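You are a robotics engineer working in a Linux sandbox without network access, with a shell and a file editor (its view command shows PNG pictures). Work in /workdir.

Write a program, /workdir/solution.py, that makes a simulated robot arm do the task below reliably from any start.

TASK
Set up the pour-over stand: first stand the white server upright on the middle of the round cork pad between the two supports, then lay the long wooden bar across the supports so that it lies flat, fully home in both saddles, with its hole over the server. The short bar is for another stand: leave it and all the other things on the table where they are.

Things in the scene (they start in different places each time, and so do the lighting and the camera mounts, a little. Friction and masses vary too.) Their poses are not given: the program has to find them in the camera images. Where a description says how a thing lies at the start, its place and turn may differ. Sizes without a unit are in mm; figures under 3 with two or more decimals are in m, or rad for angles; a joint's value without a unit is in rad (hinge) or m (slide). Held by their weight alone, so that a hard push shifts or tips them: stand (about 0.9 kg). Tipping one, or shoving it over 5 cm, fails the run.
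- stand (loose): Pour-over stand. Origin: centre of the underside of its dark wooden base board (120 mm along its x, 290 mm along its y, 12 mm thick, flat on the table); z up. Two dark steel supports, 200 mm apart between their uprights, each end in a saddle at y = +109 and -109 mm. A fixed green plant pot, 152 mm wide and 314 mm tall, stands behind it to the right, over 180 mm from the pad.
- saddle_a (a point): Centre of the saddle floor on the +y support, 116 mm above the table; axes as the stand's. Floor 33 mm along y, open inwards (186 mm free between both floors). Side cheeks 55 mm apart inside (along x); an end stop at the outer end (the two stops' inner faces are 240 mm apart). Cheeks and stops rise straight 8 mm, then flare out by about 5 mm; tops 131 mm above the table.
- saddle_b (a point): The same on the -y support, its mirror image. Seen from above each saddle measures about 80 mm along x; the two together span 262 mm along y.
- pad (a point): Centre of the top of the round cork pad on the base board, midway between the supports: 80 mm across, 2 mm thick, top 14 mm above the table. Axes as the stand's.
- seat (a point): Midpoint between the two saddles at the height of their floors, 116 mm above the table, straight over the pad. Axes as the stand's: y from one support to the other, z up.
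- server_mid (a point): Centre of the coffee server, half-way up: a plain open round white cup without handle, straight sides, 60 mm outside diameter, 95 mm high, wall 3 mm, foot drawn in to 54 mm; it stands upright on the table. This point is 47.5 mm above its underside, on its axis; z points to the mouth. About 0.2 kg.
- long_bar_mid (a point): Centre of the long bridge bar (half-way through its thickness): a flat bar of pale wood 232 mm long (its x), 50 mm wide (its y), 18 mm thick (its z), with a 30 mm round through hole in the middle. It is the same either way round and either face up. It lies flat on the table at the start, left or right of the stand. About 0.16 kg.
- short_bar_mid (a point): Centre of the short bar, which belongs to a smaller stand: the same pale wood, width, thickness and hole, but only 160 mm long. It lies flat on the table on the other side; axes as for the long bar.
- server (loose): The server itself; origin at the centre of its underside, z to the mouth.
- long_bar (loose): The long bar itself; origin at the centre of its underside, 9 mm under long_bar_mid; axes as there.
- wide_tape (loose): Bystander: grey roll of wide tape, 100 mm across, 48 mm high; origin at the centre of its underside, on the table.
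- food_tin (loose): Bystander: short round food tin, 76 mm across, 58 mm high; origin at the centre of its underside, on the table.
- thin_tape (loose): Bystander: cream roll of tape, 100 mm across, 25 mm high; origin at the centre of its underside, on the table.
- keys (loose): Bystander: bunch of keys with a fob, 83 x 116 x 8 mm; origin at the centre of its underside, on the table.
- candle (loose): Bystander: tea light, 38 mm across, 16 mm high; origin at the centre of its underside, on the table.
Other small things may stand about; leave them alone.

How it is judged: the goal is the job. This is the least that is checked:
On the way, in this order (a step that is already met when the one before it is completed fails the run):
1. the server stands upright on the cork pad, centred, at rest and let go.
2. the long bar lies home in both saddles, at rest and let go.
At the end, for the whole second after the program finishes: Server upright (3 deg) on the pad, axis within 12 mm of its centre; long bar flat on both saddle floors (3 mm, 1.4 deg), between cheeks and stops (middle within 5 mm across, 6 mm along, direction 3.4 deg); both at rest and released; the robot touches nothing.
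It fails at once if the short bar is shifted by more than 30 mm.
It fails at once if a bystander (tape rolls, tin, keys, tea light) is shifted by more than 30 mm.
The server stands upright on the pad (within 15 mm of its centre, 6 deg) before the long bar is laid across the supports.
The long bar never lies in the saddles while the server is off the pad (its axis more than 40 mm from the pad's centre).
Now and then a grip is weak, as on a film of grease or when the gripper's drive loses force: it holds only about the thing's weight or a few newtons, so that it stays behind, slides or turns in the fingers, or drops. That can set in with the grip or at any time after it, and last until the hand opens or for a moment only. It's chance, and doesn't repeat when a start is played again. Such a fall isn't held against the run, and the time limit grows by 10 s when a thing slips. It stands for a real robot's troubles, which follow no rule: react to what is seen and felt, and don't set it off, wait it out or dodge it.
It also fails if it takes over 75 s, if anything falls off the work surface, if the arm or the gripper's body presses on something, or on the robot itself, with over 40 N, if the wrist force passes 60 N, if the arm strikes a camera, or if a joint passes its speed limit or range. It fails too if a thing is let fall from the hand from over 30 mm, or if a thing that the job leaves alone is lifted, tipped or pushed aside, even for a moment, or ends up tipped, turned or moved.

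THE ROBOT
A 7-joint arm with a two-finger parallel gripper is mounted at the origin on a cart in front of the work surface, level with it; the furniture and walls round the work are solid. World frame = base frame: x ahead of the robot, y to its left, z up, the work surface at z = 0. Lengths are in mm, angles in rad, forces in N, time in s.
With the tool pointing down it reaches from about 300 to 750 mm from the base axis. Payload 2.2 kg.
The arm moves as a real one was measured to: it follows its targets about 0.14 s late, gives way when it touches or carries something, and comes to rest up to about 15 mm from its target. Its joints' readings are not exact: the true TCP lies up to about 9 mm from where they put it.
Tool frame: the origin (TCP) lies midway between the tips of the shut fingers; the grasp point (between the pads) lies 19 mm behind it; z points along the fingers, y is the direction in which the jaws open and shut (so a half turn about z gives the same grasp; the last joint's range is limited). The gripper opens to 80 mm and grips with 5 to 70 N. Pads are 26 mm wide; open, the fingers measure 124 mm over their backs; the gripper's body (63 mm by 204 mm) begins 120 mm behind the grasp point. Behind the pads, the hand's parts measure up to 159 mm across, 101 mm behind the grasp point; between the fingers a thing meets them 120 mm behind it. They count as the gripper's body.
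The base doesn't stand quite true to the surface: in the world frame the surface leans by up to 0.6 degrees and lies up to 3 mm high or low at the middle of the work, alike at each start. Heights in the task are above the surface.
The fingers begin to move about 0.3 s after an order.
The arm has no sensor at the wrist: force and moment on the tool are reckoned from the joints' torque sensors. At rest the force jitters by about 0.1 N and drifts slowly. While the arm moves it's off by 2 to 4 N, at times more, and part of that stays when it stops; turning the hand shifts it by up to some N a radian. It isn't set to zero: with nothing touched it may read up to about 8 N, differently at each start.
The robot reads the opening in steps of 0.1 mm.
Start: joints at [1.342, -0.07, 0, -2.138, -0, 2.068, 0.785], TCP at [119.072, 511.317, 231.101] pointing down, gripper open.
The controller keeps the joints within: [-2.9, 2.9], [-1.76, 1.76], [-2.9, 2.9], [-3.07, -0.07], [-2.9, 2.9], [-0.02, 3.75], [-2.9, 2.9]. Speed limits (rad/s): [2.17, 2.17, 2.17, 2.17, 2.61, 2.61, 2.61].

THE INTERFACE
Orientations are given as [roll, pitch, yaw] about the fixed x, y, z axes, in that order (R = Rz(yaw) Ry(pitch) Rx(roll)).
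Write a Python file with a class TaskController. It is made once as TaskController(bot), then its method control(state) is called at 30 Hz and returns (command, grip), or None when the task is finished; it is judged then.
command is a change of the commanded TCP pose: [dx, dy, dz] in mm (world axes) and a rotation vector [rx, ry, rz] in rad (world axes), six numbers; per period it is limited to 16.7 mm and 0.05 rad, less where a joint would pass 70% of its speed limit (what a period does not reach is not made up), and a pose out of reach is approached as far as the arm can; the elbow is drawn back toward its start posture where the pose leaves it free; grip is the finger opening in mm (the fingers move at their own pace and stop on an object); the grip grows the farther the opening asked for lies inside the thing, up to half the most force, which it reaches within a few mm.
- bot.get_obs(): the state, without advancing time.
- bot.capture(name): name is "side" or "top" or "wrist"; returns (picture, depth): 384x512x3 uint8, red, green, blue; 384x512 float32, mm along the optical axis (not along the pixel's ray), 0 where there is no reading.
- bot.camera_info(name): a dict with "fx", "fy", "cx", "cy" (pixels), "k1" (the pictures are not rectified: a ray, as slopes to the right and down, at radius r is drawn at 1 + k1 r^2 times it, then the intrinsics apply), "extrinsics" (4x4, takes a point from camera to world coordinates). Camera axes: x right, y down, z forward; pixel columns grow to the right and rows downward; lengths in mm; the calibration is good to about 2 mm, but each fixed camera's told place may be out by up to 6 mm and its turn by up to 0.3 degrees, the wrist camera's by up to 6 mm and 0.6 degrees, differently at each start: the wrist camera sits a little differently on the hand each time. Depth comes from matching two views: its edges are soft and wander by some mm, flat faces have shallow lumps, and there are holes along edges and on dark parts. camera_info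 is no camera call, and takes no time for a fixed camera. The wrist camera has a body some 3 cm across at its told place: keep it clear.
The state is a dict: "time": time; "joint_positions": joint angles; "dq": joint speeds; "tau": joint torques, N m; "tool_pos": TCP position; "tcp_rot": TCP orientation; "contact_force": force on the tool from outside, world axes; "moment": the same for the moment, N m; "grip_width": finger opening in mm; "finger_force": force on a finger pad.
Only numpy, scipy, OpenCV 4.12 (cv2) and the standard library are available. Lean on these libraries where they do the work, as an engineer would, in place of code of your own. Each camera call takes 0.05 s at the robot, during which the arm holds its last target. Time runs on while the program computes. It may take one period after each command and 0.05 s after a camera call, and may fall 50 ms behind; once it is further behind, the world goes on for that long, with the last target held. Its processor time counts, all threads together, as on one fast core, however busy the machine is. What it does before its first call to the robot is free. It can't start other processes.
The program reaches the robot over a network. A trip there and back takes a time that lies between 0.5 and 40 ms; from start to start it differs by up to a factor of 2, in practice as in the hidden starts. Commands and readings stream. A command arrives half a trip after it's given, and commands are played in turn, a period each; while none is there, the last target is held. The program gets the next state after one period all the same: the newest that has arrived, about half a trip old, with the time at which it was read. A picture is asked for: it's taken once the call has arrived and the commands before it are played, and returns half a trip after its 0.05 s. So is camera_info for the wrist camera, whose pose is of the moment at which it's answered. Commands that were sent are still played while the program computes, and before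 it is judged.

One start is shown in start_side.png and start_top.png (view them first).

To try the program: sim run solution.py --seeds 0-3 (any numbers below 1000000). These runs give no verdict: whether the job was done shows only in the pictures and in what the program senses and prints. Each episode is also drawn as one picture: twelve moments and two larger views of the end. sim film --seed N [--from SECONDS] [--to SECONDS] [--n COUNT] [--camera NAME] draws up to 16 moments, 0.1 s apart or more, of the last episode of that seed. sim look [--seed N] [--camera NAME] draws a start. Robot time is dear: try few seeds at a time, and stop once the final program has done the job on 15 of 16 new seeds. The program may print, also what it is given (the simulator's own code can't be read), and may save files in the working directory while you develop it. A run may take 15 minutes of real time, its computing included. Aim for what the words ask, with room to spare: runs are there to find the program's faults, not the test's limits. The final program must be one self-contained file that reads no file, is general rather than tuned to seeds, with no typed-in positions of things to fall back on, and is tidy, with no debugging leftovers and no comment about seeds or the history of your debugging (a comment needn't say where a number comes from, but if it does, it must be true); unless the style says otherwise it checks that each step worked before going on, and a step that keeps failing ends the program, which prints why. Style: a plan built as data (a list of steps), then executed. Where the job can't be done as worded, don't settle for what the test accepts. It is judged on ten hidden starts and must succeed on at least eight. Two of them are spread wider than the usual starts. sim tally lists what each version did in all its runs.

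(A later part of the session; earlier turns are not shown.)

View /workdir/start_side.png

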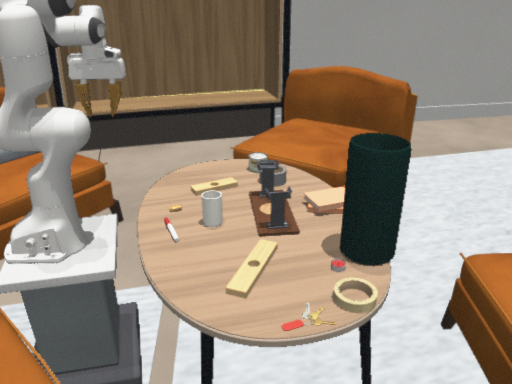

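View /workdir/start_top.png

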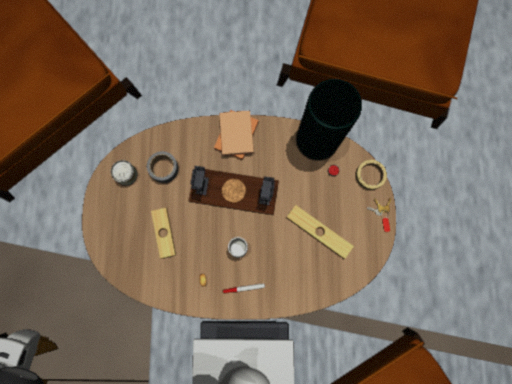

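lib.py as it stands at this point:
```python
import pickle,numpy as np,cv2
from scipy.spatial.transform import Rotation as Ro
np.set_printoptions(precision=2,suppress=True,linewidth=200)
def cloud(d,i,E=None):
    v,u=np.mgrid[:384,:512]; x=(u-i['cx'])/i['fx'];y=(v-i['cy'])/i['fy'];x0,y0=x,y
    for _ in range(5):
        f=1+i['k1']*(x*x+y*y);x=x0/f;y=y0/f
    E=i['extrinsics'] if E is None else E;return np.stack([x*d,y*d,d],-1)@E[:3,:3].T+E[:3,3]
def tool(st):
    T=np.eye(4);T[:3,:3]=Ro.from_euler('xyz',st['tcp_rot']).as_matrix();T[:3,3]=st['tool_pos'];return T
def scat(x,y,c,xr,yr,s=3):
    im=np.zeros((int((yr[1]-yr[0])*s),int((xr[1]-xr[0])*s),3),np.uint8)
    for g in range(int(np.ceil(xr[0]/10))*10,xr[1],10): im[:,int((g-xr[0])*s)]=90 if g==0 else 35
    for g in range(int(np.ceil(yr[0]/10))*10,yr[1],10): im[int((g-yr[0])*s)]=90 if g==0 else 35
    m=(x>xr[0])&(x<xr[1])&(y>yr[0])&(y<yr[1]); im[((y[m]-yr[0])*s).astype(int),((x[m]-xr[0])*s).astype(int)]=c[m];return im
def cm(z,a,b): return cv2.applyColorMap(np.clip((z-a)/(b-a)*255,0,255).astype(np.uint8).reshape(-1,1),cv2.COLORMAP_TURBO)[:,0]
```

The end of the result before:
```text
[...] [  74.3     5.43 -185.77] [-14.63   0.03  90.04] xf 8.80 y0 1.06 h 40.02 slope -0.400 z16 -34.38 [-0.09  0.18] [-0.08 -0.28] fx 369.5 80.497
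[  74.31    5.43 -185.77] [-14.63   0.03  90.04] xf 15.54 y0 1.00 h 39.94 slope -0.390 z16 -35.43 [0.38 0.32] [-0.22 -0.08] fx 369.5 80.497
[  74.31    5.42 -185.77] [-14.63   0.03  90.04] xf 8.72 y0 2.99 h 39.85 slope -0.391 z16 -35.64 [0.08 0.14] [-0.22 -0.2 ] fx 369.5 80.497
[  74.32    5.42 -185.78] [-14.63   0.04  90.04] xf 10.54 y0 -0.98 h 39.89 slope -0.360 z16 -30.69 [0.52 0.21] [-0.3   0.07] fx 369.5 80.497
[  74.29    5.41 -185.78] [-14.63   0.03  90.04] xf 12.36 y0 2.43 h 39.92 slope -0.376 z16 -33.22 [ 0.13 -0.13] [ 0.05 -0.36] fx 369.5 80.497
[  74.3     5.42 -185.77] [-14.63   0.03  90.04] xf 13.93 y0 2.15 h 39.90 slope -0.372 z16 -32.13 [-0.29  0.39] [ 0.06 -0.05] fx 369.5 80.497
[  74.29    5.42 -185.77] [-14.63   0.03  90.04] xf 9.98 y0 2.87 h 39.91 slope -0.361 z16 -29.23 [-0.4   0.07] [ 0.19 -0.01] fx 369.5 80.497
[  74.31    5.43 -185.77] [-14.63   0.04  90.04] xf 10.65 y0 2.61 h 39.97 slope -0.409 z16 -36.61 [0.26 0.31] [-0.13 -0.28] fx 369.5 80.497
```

```bash
cd /workdir; cat > an4.py <<'E'
from lib import *
import glob
rows=[]
for f in sorted(glob.glob('s/*.pkl'))[:24]:
    S=pickle.load(open(f,'rb'));n,im,d,i,st=S[0]
    d=cv2.medianBlur(d,3);P=cloud(d,i)
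    p=P[(d>0)&(abs(P[...,2])<14)&(P[...,0]>250)]
    m=np.ones(len(p),bool);A=np.c_[p[:,0],p[:,1],np.ones(len(p))]
    for t in [8,5,4,3]:
        c=np.linalg.lstsq(A[m],p[m,2],rcond=None)[0];r=p[:,2]-A@c;m=abs(r)<t
    h=P[...,2]-P[...,0]*c[0]-P[...,1]*c[1]-c[2]
    r,g,b=np.moveaxis(cv2.blur(im,(3,3)).astype(float)+1,-1,0)
    wood=(g/r>.70)&(b/g<.8)&(h>9)&(d>0)
    o=im[...,::-1].copy();o[wood]=(0,255,0);o[(h>65)&(h<108)&(d>0)]=(255,0,255);o[(h>108)&(h<145)&(d>0)]=(0,0,255)
    rows.append(o[85:330,70:410])
    out=[]
    k,l,s,ce=cv2.connectedComponentsWithStats(((h>10)&(h<26)&(d>0)&(g>70)).astype(np.uint8))
    for j in range(1,k):
        if s[j,4]>500:
            mm=l==j;out.append('%.2f/%.2f/%d'%(np.median((g/r)[mm]),np.median((b/g)[mm]),np.median(g[mm])))
    tb=(abs(h)<3)&(d>0)&(P[...,0]>250)
    print(out,'table %.2f/%.2f/%d'%(np.median((g/r)[tb]),np.median((b/g)[tb]),np.median(g[tb])))
cv2.imwrite('m.png',np.vstack([np.hstack(rows[i*6:i*6+6]) for i in range(4)]))
log,shots=pickle.load(open('d/probe0.pkl','rb'))
n,im,d,i,st=shots[11]
for nm,(v,u) in dict(board=(120,150),cork=(198,118),table=(100,300),steel=(85,80),cup=(260,250),fing=(330,100)).items(): print(nm,im[v-3:v+3,u-3:u+3].mean((0,1)),cloud(d,i)[v-3:v+3,u-3:u+3,2].mean())
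n,im,d,i,st=shots[14];print(im[130:135,60:70].mean((0,1)),im[185:190,200:210].mean((0,1)))
E
python3 an4.py
```

View /workdir/m.png

```text
['0.80/0.62/164', '0.80/0.62/157'] table 0.80/0.72/115
['0.81/0.65/175', '0.81/0.65/176'] table 0.81/0.74/122
['0.81/0.68/164', '0.82/0.69/183'] table 0.81/0.77/118
['0.78/0.69/155', '0.78/0.69/154'] table 0.81/0.75/121
['0.74/0.62/129', '0.90/0.67/182', '0.90/0.67/179'] table 0.82/0.75/137
['0.88/0.65/168', '0.91/0.66/175'] table 0.79/0.74/130
['0.90/0.68/159', '0.90/0.68/158'] table 0.81/0.77/115
['0.78/0.63/133', '0.79/0.64/140'] table 0.80/0.75/108
['0.76/0.60/142', '0.87/0.64/173', '0.91/0.65/179'] table 0.79/0.72/134
['0.77/0.65/157', '0.79/0.66/161'] table 0.81/0.75/129
['0.79/0.66/158', '0.79/0.66/162'] table 0.80/0.76/124
['0.79/0.67/167', '0.79/0.67/167'] table 0.81/0.76/113
['0.80/0.67/155', '0.80/0.67/149'] table 0.82/0.76/127
['0.74/0.62/137', '0.80/0.65/147', '0.81/0.65/162'] table 0.80/0.75/123
['0.76/0.63/124', '0.81/0.64/154', '0.81/0.64/161'] table 0.82/0.76/120
['0.73/0.64/133', '0.89/0.67/178', '0.85/0.67/168'] table 0.81/0.75/139
['0.74/0.64/125', '0.83/0.64/168', '0.84/0.64/171'] table 0.82/0.75/132
['0.77/0.63/135', '0.78/0.63/143'] table 0.78/0.72/104
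['0.82/0.64/144', '0.82/0.64/136'] table 0.81/0.74/112
['0.78/0.66/146', '0.78/0.67/134'] table 0.81/0.76/112
['0.80/0.64/129', '0.80/0.66/122'] table 0.81/0.75/103
['0.79/0.68/145', '0.79/0.68/154'] table 0.81/0.77/120
['0.93/0.68/192', '0.89/0.67/183'] table 0.80/0.75/135
['0.80/0.61/130', '0.80/0.61/126'] table 0.79/0.73/98
board [54.61 35.53 25.67] 25.106710042445854
cork [184.17 143.47 101.58] 15.884193121314999
table [143.03 117.14  94.19] 1.359489181971333
steel [86.94 88.72 91.28] 118.818354729455
cup [99.86 95.58 90.44] 72.83736699806147
fing [70.92 50.22 20.83] 281.03426732395224
[168.7  137.96  98.26] [149.28 121.06  85.66]
```

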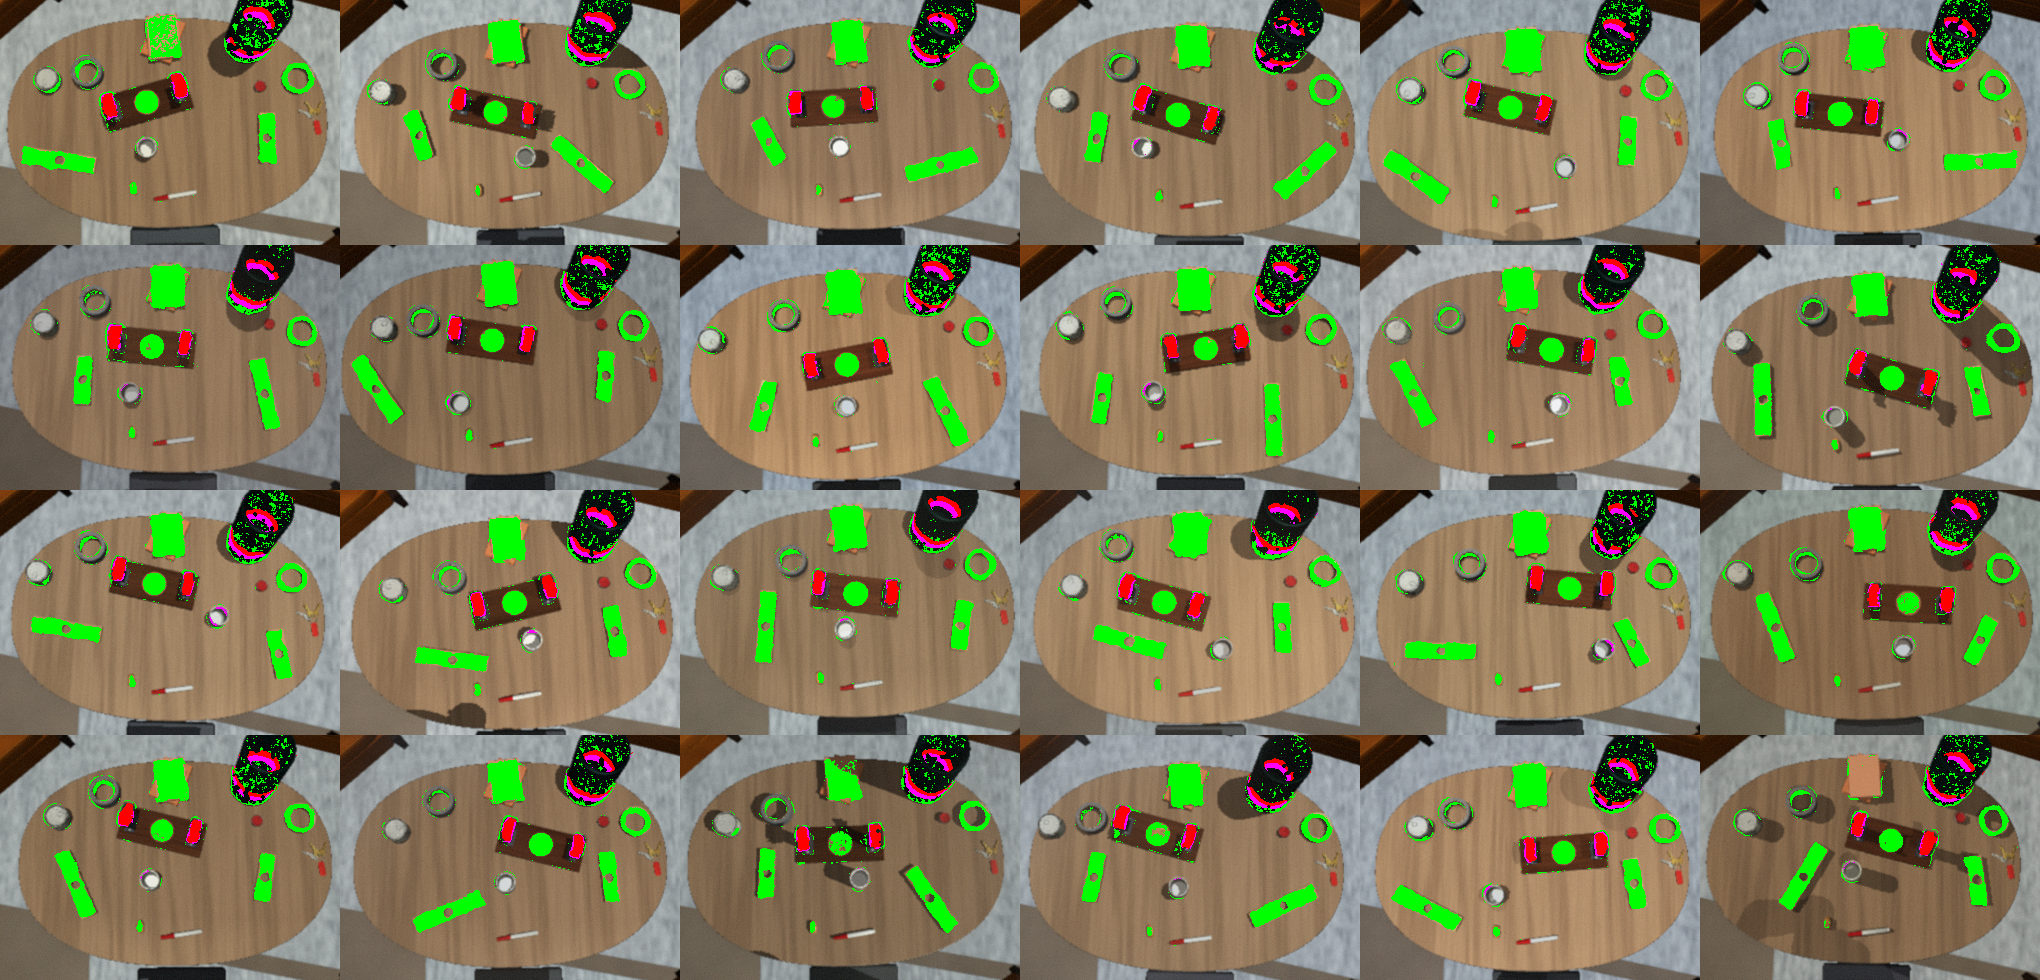

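```bash
cd /workdir; cat > solution.py <<'E'
"""Set up the pour-over stand: the server onto the pad, then the long bar into the saddles.

The fixed cameras say roughly where things are. Everything that needs precision is measured
with the wrist camera, both the thing in the hand and the place where it goes, so that the
errors of the arm and of the camera mount largely cancel.

Poses are 4x4 matrices, lengths are in mm. A thing's origin is the centre of its underside.
"""
from collections import Counter, deque, namedtuple
from functools import cached_property
from itertools import combinations

import cv2
import numpy as np
from numpy.linalg import inv, norm
from scipy.optimize import least_squares
from scipy.spatial.transform import Rotation

# The things.
BOARD_HALF, BOARD_TOP, PAD_TOP = (60.0, 145.0), 12.0, 14.0
SEAT_HEIGHT, SADDLE_TOP, SADDLE_Y = 116.0, 131.0, 109.5
CHEEKS_HALF, STOP_HALF = (40.0, 16.5), (27.5, 131.0)
SERVER_RADIUS, SERVER_WALL, SERVER_HEIGHT = 30.0, 3.0, 95.0
BAR_HALF, BAR_THICKNESS, HOLE_RADIUS = (116.0, 25.0), 18.0, 15.0

# The hand.
FULL_OPENING = 80.0
FINGER_HALF_WIDTH = 13.0
FINGER_FRONT = 12.5                 # tool x of the finger faces that the wrist camera sees
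FINGER_GAUGE = (16.0, -32.0)        # a finger is this thick at this tool z
FINGER_TAPER = 0.375                # thickness gained per mm away from the tip
SQUEEZE = 14.0                      # how far inside a thing the opening is asked for

# The motions.
PERIOD = 1 / 30
LAG_TICKS = 5
TRAVEL_HEIGHT = 175.0               # of the fingertips: over everything but the plant pot
STAND_VIEW_HEIGHT = 240.0           # from here the wrist camera sees both saddles
SERVER_GRIP_HEIGHT = 45.0           # of the fingertips over the thing's underside
BAR_GRIP_HEIGHT = 3.5
SERVER_CARRY_HEIGHT = 30.0          # of the thing's underside over the table
BAR_CARRY_HEIGHT = 160.0
DOORWAY = 130.0                     # the server is lined up this far in front of the pad
CONTACT_FORCE, BUMP_FORCE = 6.0, 14.0
MAX_TRIES = 4


class StepFailed(Exception):
    """A step did not have the effect it should have."""


def require(condition, otherwise):
    if not condition:
        raise StepFailed(otherwise)


# ------------------------------------------------------------------------------ geometry

DOWN = np.diag([1.0, -1.0, -1.0, 1.0])


def pose(position=(0, 0, 0), rotvec=(0, 0, 0)):
    result = np.eye(4)
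    result[:3, :3] = Rotation.from_rotvec(rotvec).as_matrix()
    result[:3, 3] = position
    return result


def planar(x, y, yaw=0.0, z=0.0):
    return pose((x, y, z), (0, 0, yaw))


def up(z):
    return pose((0, 0, z))


def tilt_to(axis):
    """Rotation vector of the shortest turn from the z axis to the given direction."""
    normal = np.array([-axis[1], axis[0], 0.0])
    return normal * np.arctan2(norm(normal), axis[2]) / max(norm(normal), 1e-12)


def tilt_of(frame):
    return norm(tilt_to(frame[:3, 2]))


def yaw_of(frame):
    return np.arctan2(frame[1, 0], frame[0, 0])


def wrap(angle, period=2 * np.pi):
    return (angle + period / 2) % period - period / 2


def at_height(frame, z):
    result = frame.copy()
    result[2, 3] = z
    return result


def apply(frame, points):
    return points @ frame[:3, :3].T.astype(points.dtype) + frame[:3, 3].astype(points.dtype)


def thin(points, count):
    return points[::max(1, len(points) // count)].astype(float)


def box_distance(points, half):
    """Signed distance to a box centred on the origin."""
    beyond = np.abs(points) - half
    return norm(np.maximum(beyond, 0), axis=-1) + np.minimum(beyond.max(axis=-1), 0)


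def bar_outline(xy):
    return np.maximum(box_distance(xy, BAR_HALF), HOLE_RADIUS - norm(xy, axis=-1))


def board_outline(xy):
    return box_distance(xy, BOARD_HALF)


def saddles_outline(xy):
    folded = np.abs(xy)
    inner = SADDLE_Y - CHEEKS_HALF[1]
    stop_depth = (STOP_HALF[1] - inner) / 2
    return np.minimum(box_distance(folded - (0, SADDLE_Y), CHEEKS_HALF),
                      box_distance(folded - (0, inner + stop_depth), (STOP_HALF[0], stop_depth)))


def plane_through(points):
    """Frame on the least-squares plane: z is its upward normal, x the points' long direction."""
    centre = points.mean(axis=0)
    x, _, z = np.linalg.svd(points - centre, full_matrices=False)[2]
    z = z if z[2] > 0 else -z
    result = pose(centre)
    result[:3, :3] = np.column_stack([x, np.cross(z, x), z])
    return result


def main_plane(points, tolerance):
    """Frame on the plane that holds most of the points (RANSAC)."""
    points = thin(points, 1500)
    a, b, c = points[np.random.default_rng(0).integers(len(points), size=(3, 80))]
    normals = np.cross(b - a, c - a)
    sizes = norm(normals, axis=1)
    near = np.abs(points @ normals.T - (a * normals).sum(axis=1)) < tolerance * sizes
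    inliers = near[:, near.sum(axis=0).argmax()]
    for _ in range(2):
        plane = plane_through(points[inliers])
        inliers = np.abs(apply(inv(plane), points)[:, 2]) < tolerance
    return plane


def fit_outline(outline, edge, start=(0.0, 0.0, 0.0), turn=True):
    """Shift and turn an outline onto edge points; returns its pose and the share that fit."""
    xy = thin(edge[:, :2], 700)

    def misfit(p):
        c, s = np.cos(p[2] * turn), np.sin(p[2] * turn)
        return outline((xy - p[:2]) @ np.array([[c, -s], [s, c]])) + p[3]

    p = np.r_[start, 0.0]               # the last is how far soft edges shrink the outline
    limit = np.array([np.inf, np.inf, np.inf, 2.5])
    for scale in (6.0, 1.2):
        p = least_squares(misfit, p, bounds=(-limit, limit), loss="cauchy", f_scale=scale,
                          x_scale=(1, 1, 0.01, 1), max_nfev=20, ftol=1e-4).x
    return planar(p[0], p[1], p[2] * turn), np.mean(np.abs(misfit(p)) < 3)


# ------------------------------------------------------------------------------- cameras

def grow(mask, pixels):
    return cv2.dilate(mask.astype(np.uint8), np.ones((2 * pixels + 1,) * 2, np.uint8)) > 0


def blobs(mask, min_area):
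    count, labels, stats, _ = cv2.connectedComponentsWithStats(mask.astype(np.uint8))
    return [labels == i for i in range(1, count) if stats[i, cv2.CC_STAT_AREA] >= min_area]


def pixel_rays(info, shape):
    rows, columns = np.indices(shape, dtype=np.float32)
    drawn = np.dstack([(columns - info["cx"]) / info["fx"], (rows - info["cy"]) / info["fy"]])
    slopes = drawn
    for _ in range(4):
        slopes = drawn / (1 + info["k1"] * (slopes ** 2).sum(axis=2, keepdims=True))
    return np.dstack([slopes, np.ones(shape)]).astype(np.float32)


class View:
    """One picture as points in the world, with their colour classes."""

    def __init__(self, picture, depth, rays, camera):
        depth = cv2.medianBlur(depth, 3)
        self.camera = camera
        self.points = apply(camera, rays * depth[..., None])
        self.valid = depth > 0
        red, green, blue = cv2.split(cv2.blur(picture, (3, 3)).astype(np.float32))
        lit = green > 35
        self.wood = lit & (green > 0.70 * red) & (blue < 0.83 * green)
        self.grey = lit & (blue > 0.78 * red) & (green > 0.85 * red)

    def hide_fingers(self, tool, opening):
        x, y, z = cv2.split(self.local(tool))
        fingers = self.valid & (np.abs(x) < 18) & (z < 3) & (np.abs(y) > opening / 2 + 1)
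        self.valid &= ~grow(fingers, 4)

    def local(self, frame):
        return apply(inv(frame), self.points)

    @cached_property
    def table(self):
        """Frame on the table top as this view has it, under the world's origin."""
        level = self.points[self.valid & (np.abs(self.points[..., 2]) < 20)]
        require(len(level) > 2000, "the table is not in view")
        plane = main_plane(level, 2.5)
        normal = plane[:3, 2]
        return pose((0, 0, plane[:3, 3] @ normal / normal[2]), tilt_to(normal))

    @cached_property
    def height(self):
        return self.local(self.table)[..., 2]

    def on_table(self, frame):
        """The frame set down flat on the table."""
        x, y, _ = apply(inv(self.table), frame[:3, 3])
        return self.table @ planar(x, y, yaw_of(frame))

    def edge(self, solid, behind):
        """The solid pixels that border on something farther away."""
        solid, behind = solid & self.valid, behind & self.valid
        rim = solid & grow(~solid, 1)
        return rim & grow(cv2.medianBlur(behind.astype(np.uint8), 3), 3)


def finger_frame(points):
    """The tool frame as the open fingers show it, from points in the told tool frame."""
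    points = thin(points[(points[:, 2] > -105) & (points[:, 2] < -10)], 20000)
    require(len(points) > 2000, "the wrist camera does not see the fingers")
    frame = pose((np.percentile(points[:, 0], 80) - FINGER_FRONT, 0, 0))
    for band in (8.0, 2.0, 1.5):
        x, y, z = apply(inv(frame), points).T
        gap = y - np.sign(y) * FULL_OPENING / 2
        inner = (np.abs(gap) < band) & (np.abs(x + 2) < 8)
        roll, across = np.polyfit(z[inner], gap[inner], 1)
        frame = frame @ pose((0, across, 0), (-roll, 0, 0))
    for _ in range(3):
        x, y, z = apply(inv(frame), points).T
        front = np.abs(x - FINGER_FRONT) < 2
        yaw = np.polyfit(y[front], x[front], 1)[0]
        thickness, level = FINGER_GAUGE
        excess = [np.percentile(np.abs(y[front & (np.abs(z - s) < 2) & (y * side > 0)]), 95)
                  - FULL_OPENING / 2 - thickness - FINGER_TAPER * (level - s)
                  for s in np.arange(-66, -20, 4) for side in (1, -1)]
        forward = np.percentile(x, 80) - FINGER_FRONT
        frame = frame @ pose((forward, 0, np.mean(excess) / FINGER_TAPER), (0, 0, -yaw))
    return frame


class Cameras:
    def __init__(self, bot):
        self.bot = bot
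        self.rays = {}
        self.mount = None               # wrist camera in the tool frame: as told
        self.true_mount = None          # and as measured on the fingers

    def shoot(self, name):
        picture, depth = self.bot.capture(name)
        info = self.bot.camera_info(name)
        if name not in self.rays:
            self.rays[name] = pixel_rays(info, depth.shape)
        return picture, depth, self.rays[name], np.array(info["extrinsics"])

    def fixed(self, name):
        return View(*self.shoot(name))

    def calibrate(self, tool):
        picture, depth, rays, camera = self.shoot("wrist")
        self.mount = inv(tool) @ camera
        view = View(picture, depth, rays, self.mount)
        self.true_mount = inv(finger_frame(view.points[view.valid])) @ self.mount

    def wrist(self, opening):
        """A wrist view, and the pose of the tool when it was taken."""
        picture, depth, rays, camera = self.shoot("wrist")
        tool = camera @ inv(self.mount)
        view = View(picture, depth, rays, tool @ self.true_mount)
        view.hide_fingers(tool, opening)
        return view, tool


# ------------------------------------------------------- rough search, with fixed cameras

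def over_table(view):
    """The pixels whose points lie over the table top, away from the robot's own base."""
    flat = view.valid & (np.abs(view.height) < 5) & (norm(view.points[..., :2], axis=2) > 230)
    top = max(blobs(flat, 500), key=np.sum)
    hull = cv2.convexHull(view.points[top][:, :2])
    cell, origin = 5.0, 1500.0
    chart = np.zeros((int(2 * origin / cell),) * 2, np.uint8)
    cv2.fillConvexPoly(chart, ((hull + origin) / cell).astype(np.int32), 1)
    cells = np.clip((view.points[..., :2] + origin) / cell, 0, len(chart) - 1).astype(int)
    return view.valid & (chart[cells[..., 1], cells[..., 0]] > 0)


def spot_stand(top):
    """Two flat patches at saddle height, the right distance apart, with the board between."""
    patches = top.valid & (np.abs(top.height - 120) < 16) & ~grow(top.valid & (top.height > 150), 3)
    centres = [top.points[blob].mean(axis=0) for blob in blobs(patches, 80)]
    board = thin(top.points[top.valid & (np.abs(top.height - BOARD_TOP) < 5)], 4000)
    found = []
    for a, b in combinations(centres, 2):
        if abs(norm(a - b) - 2 * SADDLE_Y) < 25:
            yaw = wrap(np.arctan2(*(a - b)[1::-1]) - np.pi / 2, np.pi)
            stand = top.on_table(planar(*(a + b)[:2] / 2, yaw))
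            found.append((np.sum(board_outline(apply(inv(stand), board)[:, :2]) < 0), stand))
    require(found, "the stand is not to be seen")
    return max(found, key=lambda item: item[0])[1]


def spot_server(views, stand):
    """The densest cluster of grey points above the tin and the tapes, supports left out."""
    seen = []
    for view in views:
        tall = view.grey & (view.height > 66) & (view.height < 112) & over_table(view)
        points = view.points[tall & ~grow(view.valid & (view.height > 150), 4)]
        away = saddles_outline(apply(inv(stand), points)[:, :2]) > 15
        seen.append(points[away])
    points = thin(np.vstack(seen), 600)
    require(len(points) > 25, "the server is not to be seen")
    near = norm(points[:, None, :2] - points[None, :, :2], axis=2) < 2 * SERVER_RADIUS
    cluster = points[near[near.sum(axis=1).argmax()], :2]
    centre = (np.percentile(cluster, 3, axis=0) + np.percentile(cluster, 97, axis=0)) / 2
    return views[0].on_table(planar(*centre))


def spot_bar(top):
    """The raised strip of pale wood that has the long bar's size."""
    raised = top.wood & (top.height > 9) & (top.height < 200) & over_table(top)
    raised = cv2.morphologyEx(raised.astype(np.uint8), cv2.MORPH_OPEN, np.ones((3, 3), np.uint8))
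    found = []
    for blob in blobs(raised, 250):
        points = top.points[blob].astype(float)
        plane = plane_through(points)
        low, high = np.percentile(apply(inv(plane), points)[:, :2], (1, 99), axis=0)
        length, width = high - low
        if 190 < length < 270 and width < 90:
            found.append((abs(length - 2 * BAR_HALF[0]),
                          plane @ planar(*(low + high) / 2, z=-BAR_THICKNESS)))
    require(found, "the long bar is not to be seen")
    return min(found, key=lambda item: item[0])[1]


# ------------------------------------------------------ measurement, with the wrist camera

def measure_stand(view, guess):
    """Turn from the board's outline, place from the saddles'."""
    stand, height = view.on_table(guess), view.height
    local = view.local(stand)
    edge = view.edge(np.abs(height - BOARD_TOP) < 3, height < 4) & ~view.wood
    points = local[edge]
    points = points[np.abs(board_outline(points[:, :2])) < 25]
    require(len(points) > 150, "the stand's board is not in view")
    move, _ = fit_outline(board_outline, points)
    stand = stand @ move
    edge = view.edge(np.abs(height - 123) < 12, height < 100) & ~view.wood
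    points = apply(inv(stand), view.points[edge])
    points = points[saddles_outline(points[:, :2]) < 10]
    require(len(points) > 100, "the saddles are not in view")
    move, share = fit_outline(saddles_outline, points, turn=False)
    require(share > 0.6 and norm(move[:2, 3]) < 5, "the saddles do not fit the board")
    return stand @ move


def measure_server(view, guess):
    """Fit a tube to the wall, inside and out; the rim gives the height."""
    local = view.local(guess)
    points = local[view.valid & view.grey & (view.height > BOARD_TOP + 10)]
    points = points[(norm(points[:, :2], axis=1) < 62) & (np.abs(points[:, 2] - 50) < 70)]
    require(len(points) > 400, "the server is not in view")
    sample, eye = thin(points, 700), apply(inv(guess), view.camera[:3, 3])

    def tube(p):
        return pose((p[0], p[1], SERVER_HEIGHT / 2), (p[2], p[3], 0)) @ up(-SERVER_HEIGHT / 2)

    def misfit(p, cloud):
        back = inv(tube(p))
        xy = apply(back, cloud)[:, :2]
        inside = (xy * (apply(back, eye)[:2] - xy)).sum(axis=1) < 0
        return norm(xy, axis=1) - SERVER_RADIUS + SERVER_WALL * inside

    p = np.r_[np.percentile(sample[:, :2], (3, 97), axis=0).mean(axis=0), 0, 0]
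    for scale in (5.0, 1.0):
        p = least_squares(misfit, p, args=(sample,), loss="cauchy", f_scale=scale,
                          x_scale=(1, 1, 0.02, 0.02), max_nfev=20, ftol=1e-4).x
    fits = np.abs(misfit(p, points)) < 3
    require(fits.mean() > 0.55, "what is in view is not the server")
    rim = np.percentile(apply(inv(tube(p)), points[fits])[:, 2], 99)
    return guess @ tube(p) @ up(rim - SERVER_HEIGHT)


def measure_bar(view, guess):
    """Find the upper face's plane, then fit the outline with its hole."""
    x, y, z = cv2.split(view.local(guess))
    near = view.valid & view.wood & (view.height > 8) & (np.abs(y) < 50) & (np.hypot(x, z) < 160)
    require(near.sum() > 2000, "the bar is not in view")
    plane = main_plane(view.points[near], 2.0)
    local = view.local(plane)
    face = near & (np.abs(local[..., 2]) < 2.5)
    edge = local[view.edge(face, local[..., 2] < -4)]
    require(len(edge) > 150, "the bar's edges are not in view")
    along = min(np.arange(-80.0, 81.0, 4.0), key=lambda s: np.minimum(
        np.abs(bar_outline(edge[:, :2] - (s, 0))), 8).sum())
    move, share = fit_outline(bar_outline, edge, start=(along, 0, 0))
    require(share > 0.75, "what is in view is not the long bar's broad face")
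    bar = plane @ move @ up(-BAR_THICKNESS)
    return bar if bar[:3, 0] @ guess[:3, 0] > 0 else bar @ planar(0, 0, np.pi)


def hand_clearance(tool, opening, obstacles):
    """Least distance from the fingers and the hand to the obstacle points, 30 mm at most."""
    x, y, z = apply(inv(tool), obstacles).T
    thickness = np.clip(FINGER_GAUGE[0] + FINGER_TAPER * (FINGER_GAUGE[1] - z), 4, 40)
    sideways = np.abs(np.abs(y) - (opening + thickness) / 2) - thickness / 2
    finger = np.column_stack([np.abs(x) - FINGER_HALF_WIDTH, sideways, z])
    body = np.column_stack([np.abs(x - 30) - 62, np.abs(y) - 102, z + 115])
    return min(norm(np.maximum(part, 0), axis=1).min(initial=30.0) for part in (finger, body))


def support_points(stand):
    """Points that fill the room taken up by the stand's two supports."""
    saddle = np.mgrid[-40:41:8, 93:134:8, 107:132:8].reshape(3, -1).T
    upright = np.mgrid[-20:21:8, 100:125:8, 12:108:8].reshape(3, -1).T
    support = np.vstack([saddle, upright]).astype(float)
    return apply(stand, np.vstack([support, support * (1, -1, 1)]))


# ----------------------------------------------------------------------------------- arm

def wrist_turn(tool):
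    """The tool's turn about the vertical from the middle of the last joint's range."""
    return wrap(yaw_of(tool) - np.arctan2(tool[1, 3], tool[0, 3]) - np.pi / 4)


def to_coordinates(tool):
    """Position, tilt and yaw; the yaw is unwrapped so that it stays in the last joint's range."""
    tilt = tilt_to(-tool[:3, 2])
    level = pose(rotvec=-tilt) @ tool
    middle = np.arctan2(tool[1, 3], tool[0, 3]) + np.pi / 4
    return np.r_[tool[:3, 3], tilt[:2], middle + wrap(yaw_of(level) - middle)]


def from_coordinates(c):
    return pose(c[:3], (c[3], c[4], 0)) @ planar(0, 0, c[5]) @ DOWN


def difference(a, b):
    """The command that takes pose b to pose a."""
    return np.r_[a[:3, 3] - b[:3, 3], Rotation.from_matrix(a[:3, :3] @ b[:3, :3].T).as_rotvec()]


class Arm:
    """Motions as generators of (command, grip); integral feedback takes out the arm's sag."""

    def __init__(self, state):
        self.forces = deque(maxlen=6)
        self.poses = deque(maxlen=4)
        self.opening = FULL_OPENING
        self.held_width = None
        self.update(state)
        self.rest_here()

    def update(self, state):
        self.tool = pose(state["tool_pos"], Rotation.from_euler("xyz", state["tcp_rot"]).as_rotvec())
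        self.width = state["grip_width"]
        self.finger_force = state["finger_force"]
        self.forces.append(np.array(state["contact_force"]))
        self.poses.append(self.tool)

    def rest_here(self):
        self.targets = deque([self.tool] * LAG_TICKS, maxlen=LAG_TICKS)

    @property
    def target(self):
        return self.targets[-1]

    def tick(self, target, gain):
        command = difference(target, self.target) + gain * difference(self.targets[0], self.tool)
        self.targets.append(target)
        yield command, self.opening
        if self.held_width is not None and self.width < self.held_width - 5:
            self.held_width = None
            raise StepFailed("it slipped out of the fingers")

    def wait(self, seconds):
        for _ in range(round(seconds / PERIOD)):
            yield from self.tick(self.target, 0.0)

    def settle(self, tolerance=None, patience=1.5):
        """Wait until the arm is still and, given a tolerance, that near to its target."""
        for count in range(round(patience / PERIOD)):
            lever = (1, 1, 1, 150, 150, 150)
            error = norm(difference(self.target, self.tool) * lever)
            drift = norm(difference(self.poses[0], self.tool) * lever)
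            near = tolerance is None or error < tolerance
            if count >= LAG_TICKS and near and drift < 0.6:
                return
            yield from self.tick(self.target, 0.0 if near else 0.12)

    def move(self, goal, speed=260.0, force=None):
        """A smooth straight move. Given a force, it stops there and says whether it met one."""
        start, end = to_coordinates(self.target), to_coordinates(goal)
        span = end - start
        seconds = max(norm(span[:3]) / speed, norm(span[3:]) / 0.85, np.sqrt(norm(span[:3]) / 250))
        ticks = max(4, round(seconds / PERIOD))
        shares = (1 - np.cos(np.linspace(0, np.pi, ticks + 1)[1:])) / 2
        return (yield from self.follow([from_coordinates(start + s * span) for s in shares], force))

    def lower(self, goal, speed=45.0, beyond=0.0):
        """Go down to the goal, slowly at the last, and stop on contact; says whether it did."""
        start, end = to_coordinates(self.target), to_coordinates(up(-beyond) @ goal)
        length = norm((end - start)[:3])
        path, done = [], 0.0
        while done < length:
            done += PERIOD * min(speed + 2 * max(length - done - 35, 0), 15 + 8 * done,
                                 16 + 1.5 * max(length - done - beyond, 0))
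            path.append(from_coordinates(start + min(done / length, 1) * (end - start)))
        return (yield from self.follow(path + path[-1:] * LAG_TICKS, CONTACT_FORCE, (0, 0, 1)))

    def follow(self, path, force, axes=(1, 1, 1)):
        free = np.mean(self.forces, axis=0)
        for target in path:
            yield from self.tick(target, 0.08)
            felt = (self.forces[-1] + self.forces[-2]) / 2 - free
            if force is not None and norm(felt * axes) > force:
                yield from self.tick(self.targets[0], 0.0)
                self.rest_here()
                return True
            free += 0.03 * felt
        return False

    def fingers(self, opening):
        """Order an opening and wait until the fingers have stopped."""
        self.opening, self.held_width = opening, None
        widths = deque(maxlen=4)
        yield from self.wait(0.4)
        for _ in range(45):
            widths.append(self.width)
            if len(widths) == widths.maxlen and np.ptp(widths) < 0.25:
                return
            yield from self.wait(PERIOD)

    def grip(self, width):
        yield from self.fingers(width - SQUEEZE)
        require(abs(self.width - width) < 5, f"the fingers closed to {self.width:.0f} mm")
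        self.held_width = self.width


# ----------------------------------------------------------------------------------- job

class Thing:
    """A thing to be moved, and what is known of it."""

    def __init__(self, measure, width, opening, grip_height):
        self.measure, self.width, self.opening = measure, width, opening
        self.grasp = up(grip_height) @ DOWN     # the tool in the thing's frame
        self.pose = None                        # where it was last seen
        self.picked_at = None                   # the tool's pose when it was gripped


class Job:
    """The steps of the plan. Each is a generator that raises StepFailed if it did not work."""

    def __init__(self, bot):
        self.arm = Arm(bot.get_obs())
        self.cameras = Cameras(bot)
        self.home = self.arm.tool
        self.stand = None
        self.server = Thing(measure_server, 2 * SERVER_RADIUS, FULL_OPENING, SERVER_GRIP_HEIGHT)
        self.bar = Thing(measure_bar, 2 * BAR_HALF[1], 70.0, BAR_GRIP_HEIGHT)
        self.held = None

    # Helpers.

    def look(self):
        yield from self.arm.settle()
        return self.cameras.wrist(self.arm.width)

    def rise(self):
        if self.arm.target[2, 3] < TRAVEL_HEIGHT - 15:
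            back = (TRAVEL_HEIGHT - self.arm.target[2, 3]) / -self.arm.target[2, 2]
            yield from self.arm.move(self.arm.target @ up(-back), 200.0)

    def over(self, frame, yaw, height=TRAVEL_HEIGHT):
        yield from self.rise()
        yield from self.arm.move(planar(*frame[:2, 3], yaw, height) @ DOWN, 300.0)

    @property
    def work_yaw(self):
        """The tool's yaw with the jaws across the stand."""
        return yaw_of(self.stand) + np.pi / 2

    def view_stand(self):
        yield from self.over(self.stand, self.work_yaw, STAND_VIEW_HEIGHT)
        view, _ = yield from self.look()
        self.stand = measure_stand(view, self.stand)
        return view

    def best_grasp(self, thing, options, obstacles):
        """Of the thing's equivalent poses, the one to grip it in: clear, and with little turning."""
        def merit(option):
            tool = option @ thing.grasp
            turning = abs(to_coordinates(tool)[5] - self.work_yaw)
            return min(hand_clearance(tool, thing.opening, obstacles), 20) - 6 * turning

        usable = [o for o in options if abs(wrist_turn(o @ thing.grasp)) < 2.5]
        return max(usable, key=merit)

    def server_options(self, server):
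        return [server @ planar(0, 0, self.work_yaw - yaw_of(server) + turn)
                for turn in np.radians(np.arange(-90, 91, 15))]

    def held_pose(self, thing):
        """Measure the thing in the hand; returns its pose in the tool's frame."""
        view, tool = yield from self.look()
        thing.pose = thing.measure(view, tool @ inv(thing.grasp))
        return inv(tool) @ thing.pose

    def let_go(self):
        thing, self.held = self.held, None
        yield from self.arm.fingers(thing.opening)

    # Steps.

    def survey(self):
        self.cameras.calibrate(self.arm.tool)
        top, side = self.cameras.fixed("top"), self.cameras.fixed("side")
        self.stand = spot_stand(top)
        self.server.pose = spot_server((top, side), self.stand)
        self.bar.pose = spot_bar(top)
        yield from self.arm.wait(PERIOD)

    def find_stand(self):
        yield from self.view_stand()

    def find_server(self):
        server, supports = self.server, support_points(self.stand)
        server.pose = self.best_grasp(server, self.server_options(server.pose), supports)
        yield from self.over(server.pose, yaw_of(server.pose))
        view, _ = yield from self.look()
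        seen = measure_server(view, server.pose)
        require(tilt_of(seen) < 0.3, "the server is not upright")
        server.pose = self.best_grasp(server, self.server_options(seen), supports)

    def find_bar(self):
        bar, supports = self.bar, support_points(self.stand)
        bar.pose = self.best_grasp(bar, [bar.pose, bar.pose @ planar(0, 0, np.pi)], supports)
        self.arm.opening = FULL_OPENING
        yield from self.over(bar.pose, yaw_of(bar.pose), TRAVEL_HEIGHT + bar.pose[2, 3] / 2)
        view, _ = yield from self.look()
        bar.pose = measure_bar(view, bar.pose)

    def grip(self, name):
        thing, arm = getattr(self, name), self.arm
        grasp = thing.pose @ thing.grasp
        arm.opening = thing.opening
        yield from arm.move(grasp @ up(-65.0), 200.0)
        yield from arm.settle(3.0)
        touched = yield from arm.lower(grasp, 70.0)
        require(not touched or (inv(grasp) @ arm.tool)[2, 3] > -4, "the fingers ran into something")
        yield from arm.settle(None if touched else 1.5, 0.7)
        self.held, thing.picked_at = thing, arm.tool
        yield from arm.grip(thing.width)
        arm.rest_here()

    def lift(self, name, height):
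        thing, arm = getattr(self, name), self.arm
        rise = max(height - thing.pose[2, 3], 15.0)
        yield from arm.move(up(rise) @ arm.target, 120.0)
        slip = thing.grasp @ (yield from self.held_pose(thing))
        print("lift", name, slip[:3, 3].round(1), np.degrees(difference(slip, np.eye(4))[3:]).round(2))
        require(slip[2, 3] > -5 and tilt_of(slip) < 0.12, "it did not come up with the hand")

    def carry_server(self):
        """Low over the table to the front of the stand, then in between the supports."""
        arm, grasp = self.arm, self.server.grasp
        x, y, _ = apply(inv(self.stand), self.server.pose[:3, 3])
        height = SERVER_CARRY_HEIGHT
        stops = []
        if abs(y) > 25:
            front = -max(-x, DOORWAY) if x < BOARD_HALF[0] else max(x, DOORWAY)
            if abs(x) < DOORWAY - 10 and abs(y) > 60:
                stops.append(planar(front, y, yaw_of(inv(self.stand) @ self.server.pose), height))
            stops.append(planar(np.sign(front) * DOORWAY, np.clip(y, -15, 15), np.pi / 2, height))
        stops.append(planar(0, 0, np.pi / 2, height))
        for stop in stops:
            bumped = yield from arm.move(self.stand @ stop @ grasp, 130.0, BUMP_FORCE)
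            require(not bumped, "the server bumped into something")
            slip = grasp @ (yield from self.held_pose(self.server))
            require(slip[2, 3] > -10 and tilt_of(slip) < 0.15, "the server slid in the fingers")

    def carry_bar(self):
        arm = self.arm
        yield from arm.move(at_height(arm.target, max(arm.target[2, 3], BAR_CARRY_HEIGHT)), 170.0)
        yield from arm.move(self.stand @ planar(0, 0, np.pi / 2, BAR_CARRY_HEIGHT) @ self.bar.grasp, 200.0)

    def set_down(self, name, height):
        thing, arm = getattr(self, name), self.arm
        in_hand = yield from self.held_pose(thing)
        slip = thing.grasp @ in_hand
        print("set", name, slip[:3, 3].round(1), np.degrees(difference(slip, np.eye(4))[3:]).round(2))
        require(tilt_of(slip) < 0.3, "it has turned in the fingers")
        place = self.stand @ planar(0, 0, np.pi / 2, height)
        goal = place @ inv(in_hand)
        yield from arm.move(at_height(goal, arm.target[2, 3] - 5))
        yield from arm.settle(1.2)
        touched = yield from arm.lower(goal, beyond=6.0)
        print("touch", touched, (inv(place) @ arm.tool @ in_hand)[:3, 3].round(1))
        thing.pose = arm.tool @ in_hand
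        yield from self.let_go()

    def check_server(self):
        view = yield from self.view_stand()
        self.server.pose = measure_server(view, self.server.pose)
        offset = inv(self.stand @ up(PAD_TOP)) @ self.server.pose
        print("server", offset[:3, 3].round(1), np.degrees(tilt_of(offset)).round(2))
        require(norm(offset[:2, 3]) < 6 and tilt_of(offset) < 0.05,
                f"the server stands {norm(offset[:2, 3]):.0f} mm from the pad's centre")

    def check_bar(self):
        view = yield from self.view_stand()
        self.bar.pose = measure_bar(view, self.bar.pose)
        offset = inv(self.stand @ planar(0, 0, np.pi / 2, SEAT_HEIGHT)) @ self.bar.pose
        print("bar", offset[:3, 3].round(1), np.degrees(difference(offset, np.eye(4))[3:]).round(2))
        require(np.all(np.abs(offset[:3, 3]) < (5.5, 4.5, 2.5)) and tilt_of(offset) < 0.02,
                "the bar is not home in both saddles")

    def recover(self):
        """Put down what is in the hand and get clear."""
        if self.held is not None:
            if self.arm.held_width is not None:
                yield from self.arm.lower(at_height(self.arm.target, 3.0))
            yield from self.let_go()
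        yield from self.rise()


Step = namedtuple("Step", "name action arguments retry_from")

PLAN = [
    Step("survey the table", Job.survey, (), "survey the table"),
    Step("find the stand", Job.find_stand, (), "find the stand"),
    Step("find the server", Job.find_server, (), "find the server"),
    Step("grip the server", Job.grip, ("server",), "find the server"),
    Step("lift the server", Job.lift, ("server", SERVER_CARRY_HEIGHT), "find the server"),
    Step("carry the server", Job.carry_server, (), "find the server"),
    Step("set the server down", Job.set_down, ("server", PAD_TOP), "find the server"),
    Step("check the server", Job.check_server, (), "find the server"),
    Step("find the bar", Job.find_bar, (), "find the bar"),
    Step("grip the bar", Job.grip, ("bar",), "find the bar"),
    Step("lift the bar", Job.lift, ("bar", 25.0), "find the bar"),
    Step("carry the bar", Job.carry_bar, (), "find the bar"),
    Step("lay the bar down", Job.set_down, ("bar", SEAT_HEIGHT), "find the bar"),
    Step("check the bar", Job.check_bar, (), "find the bar"),
]


def execute(plan, job):
    names = [step.name for step in plan]
    failures = Counter()
    index = 0
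    while index < len(plan):
        step = plan[index]
        try:
            yield from step.action(job, *step.arguments)
            index += 1
        except StepFailed as why:
            failures[step.name] += 1
            print(f"Could not {step.name}: {why}.")
            yield from job.recover()
            if failures[step.name] >= MAX_TRIES:
                print(f"Giving up: '{step.name}' failed {MAX_TRIES} times.")
                return
            index = names.index(step.retry_from)
    print("The stand is set up.")


class TaskController:
    def __init__(self, bot):
        self.job = Job(bot)
        self.run = execute(PLAN, self.job)

    def control(self, state):
        self.job.arm.update(state)
        return next(self.run, None)
E
cat > off.py <<'E'
from lib import *
import glob,time,solution as S
for f in sorted(glob.glob('s/*.pkl')):
    D=pickle.load(open(f,'rb'));t=time.process_time()
    V={n:S.View(im,d,S.pixel_rays(i,d.shape),i['extrinsics']) for n,im,d,i,st in D}
    st=S.spot_stand(V['top']);sv=S.spot_server((V['top'],V['side']),st);b=S.spot_bar(V['top'])
    w=V['wrist'];F=S.finger_frame(w.local(tool(D[2][4]))[w.valid])
    print(st[:2,3],'%.0f'%np.degrees(S.yaw_of(st)),(np.linalg.inv(st)@sv)[:2,3],b[:3,3],'%.1f'%np.degrees(S.tilt_of(b)),F[:3,3],np.degrees(S.difference(F,np.eye(4))[3:]),'%.2f'%(time.process_time()-t))
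E
python3 off.py
```

```text
Traceback (most recent call last):
  File "/workdir/off.py", line 6, in <module>
    st=S.spot_stand(V['top']);sv=S.spot_server((V['top'],V['side']),st);b=S.spot_bar(V['top'])
                                 ~~~~~~~~~~~~~^^^^^^^^^^^^^^^^^^^^^^^^^
  File "/workdir/solution.py", line 326, in spot_server
    tall = view.grey & (view.height > 66) & (view.height < 112) & over_table(view)
                                                                  ~~~~~~~~~~^^^^^^
  File "/workdir/solution.py", line 299, in over_table
    hull = cv2.convexHull(view.points[top][:, :2])
cv2.error: OpenCV(4.12.0) /io/opencv/modules/imgproc/src/convhull.cpp:143: error: (-215:Assertion failed) total >= 0 && (depth == CV_32F || depth == CV_32S) in function 'convexHull'
```

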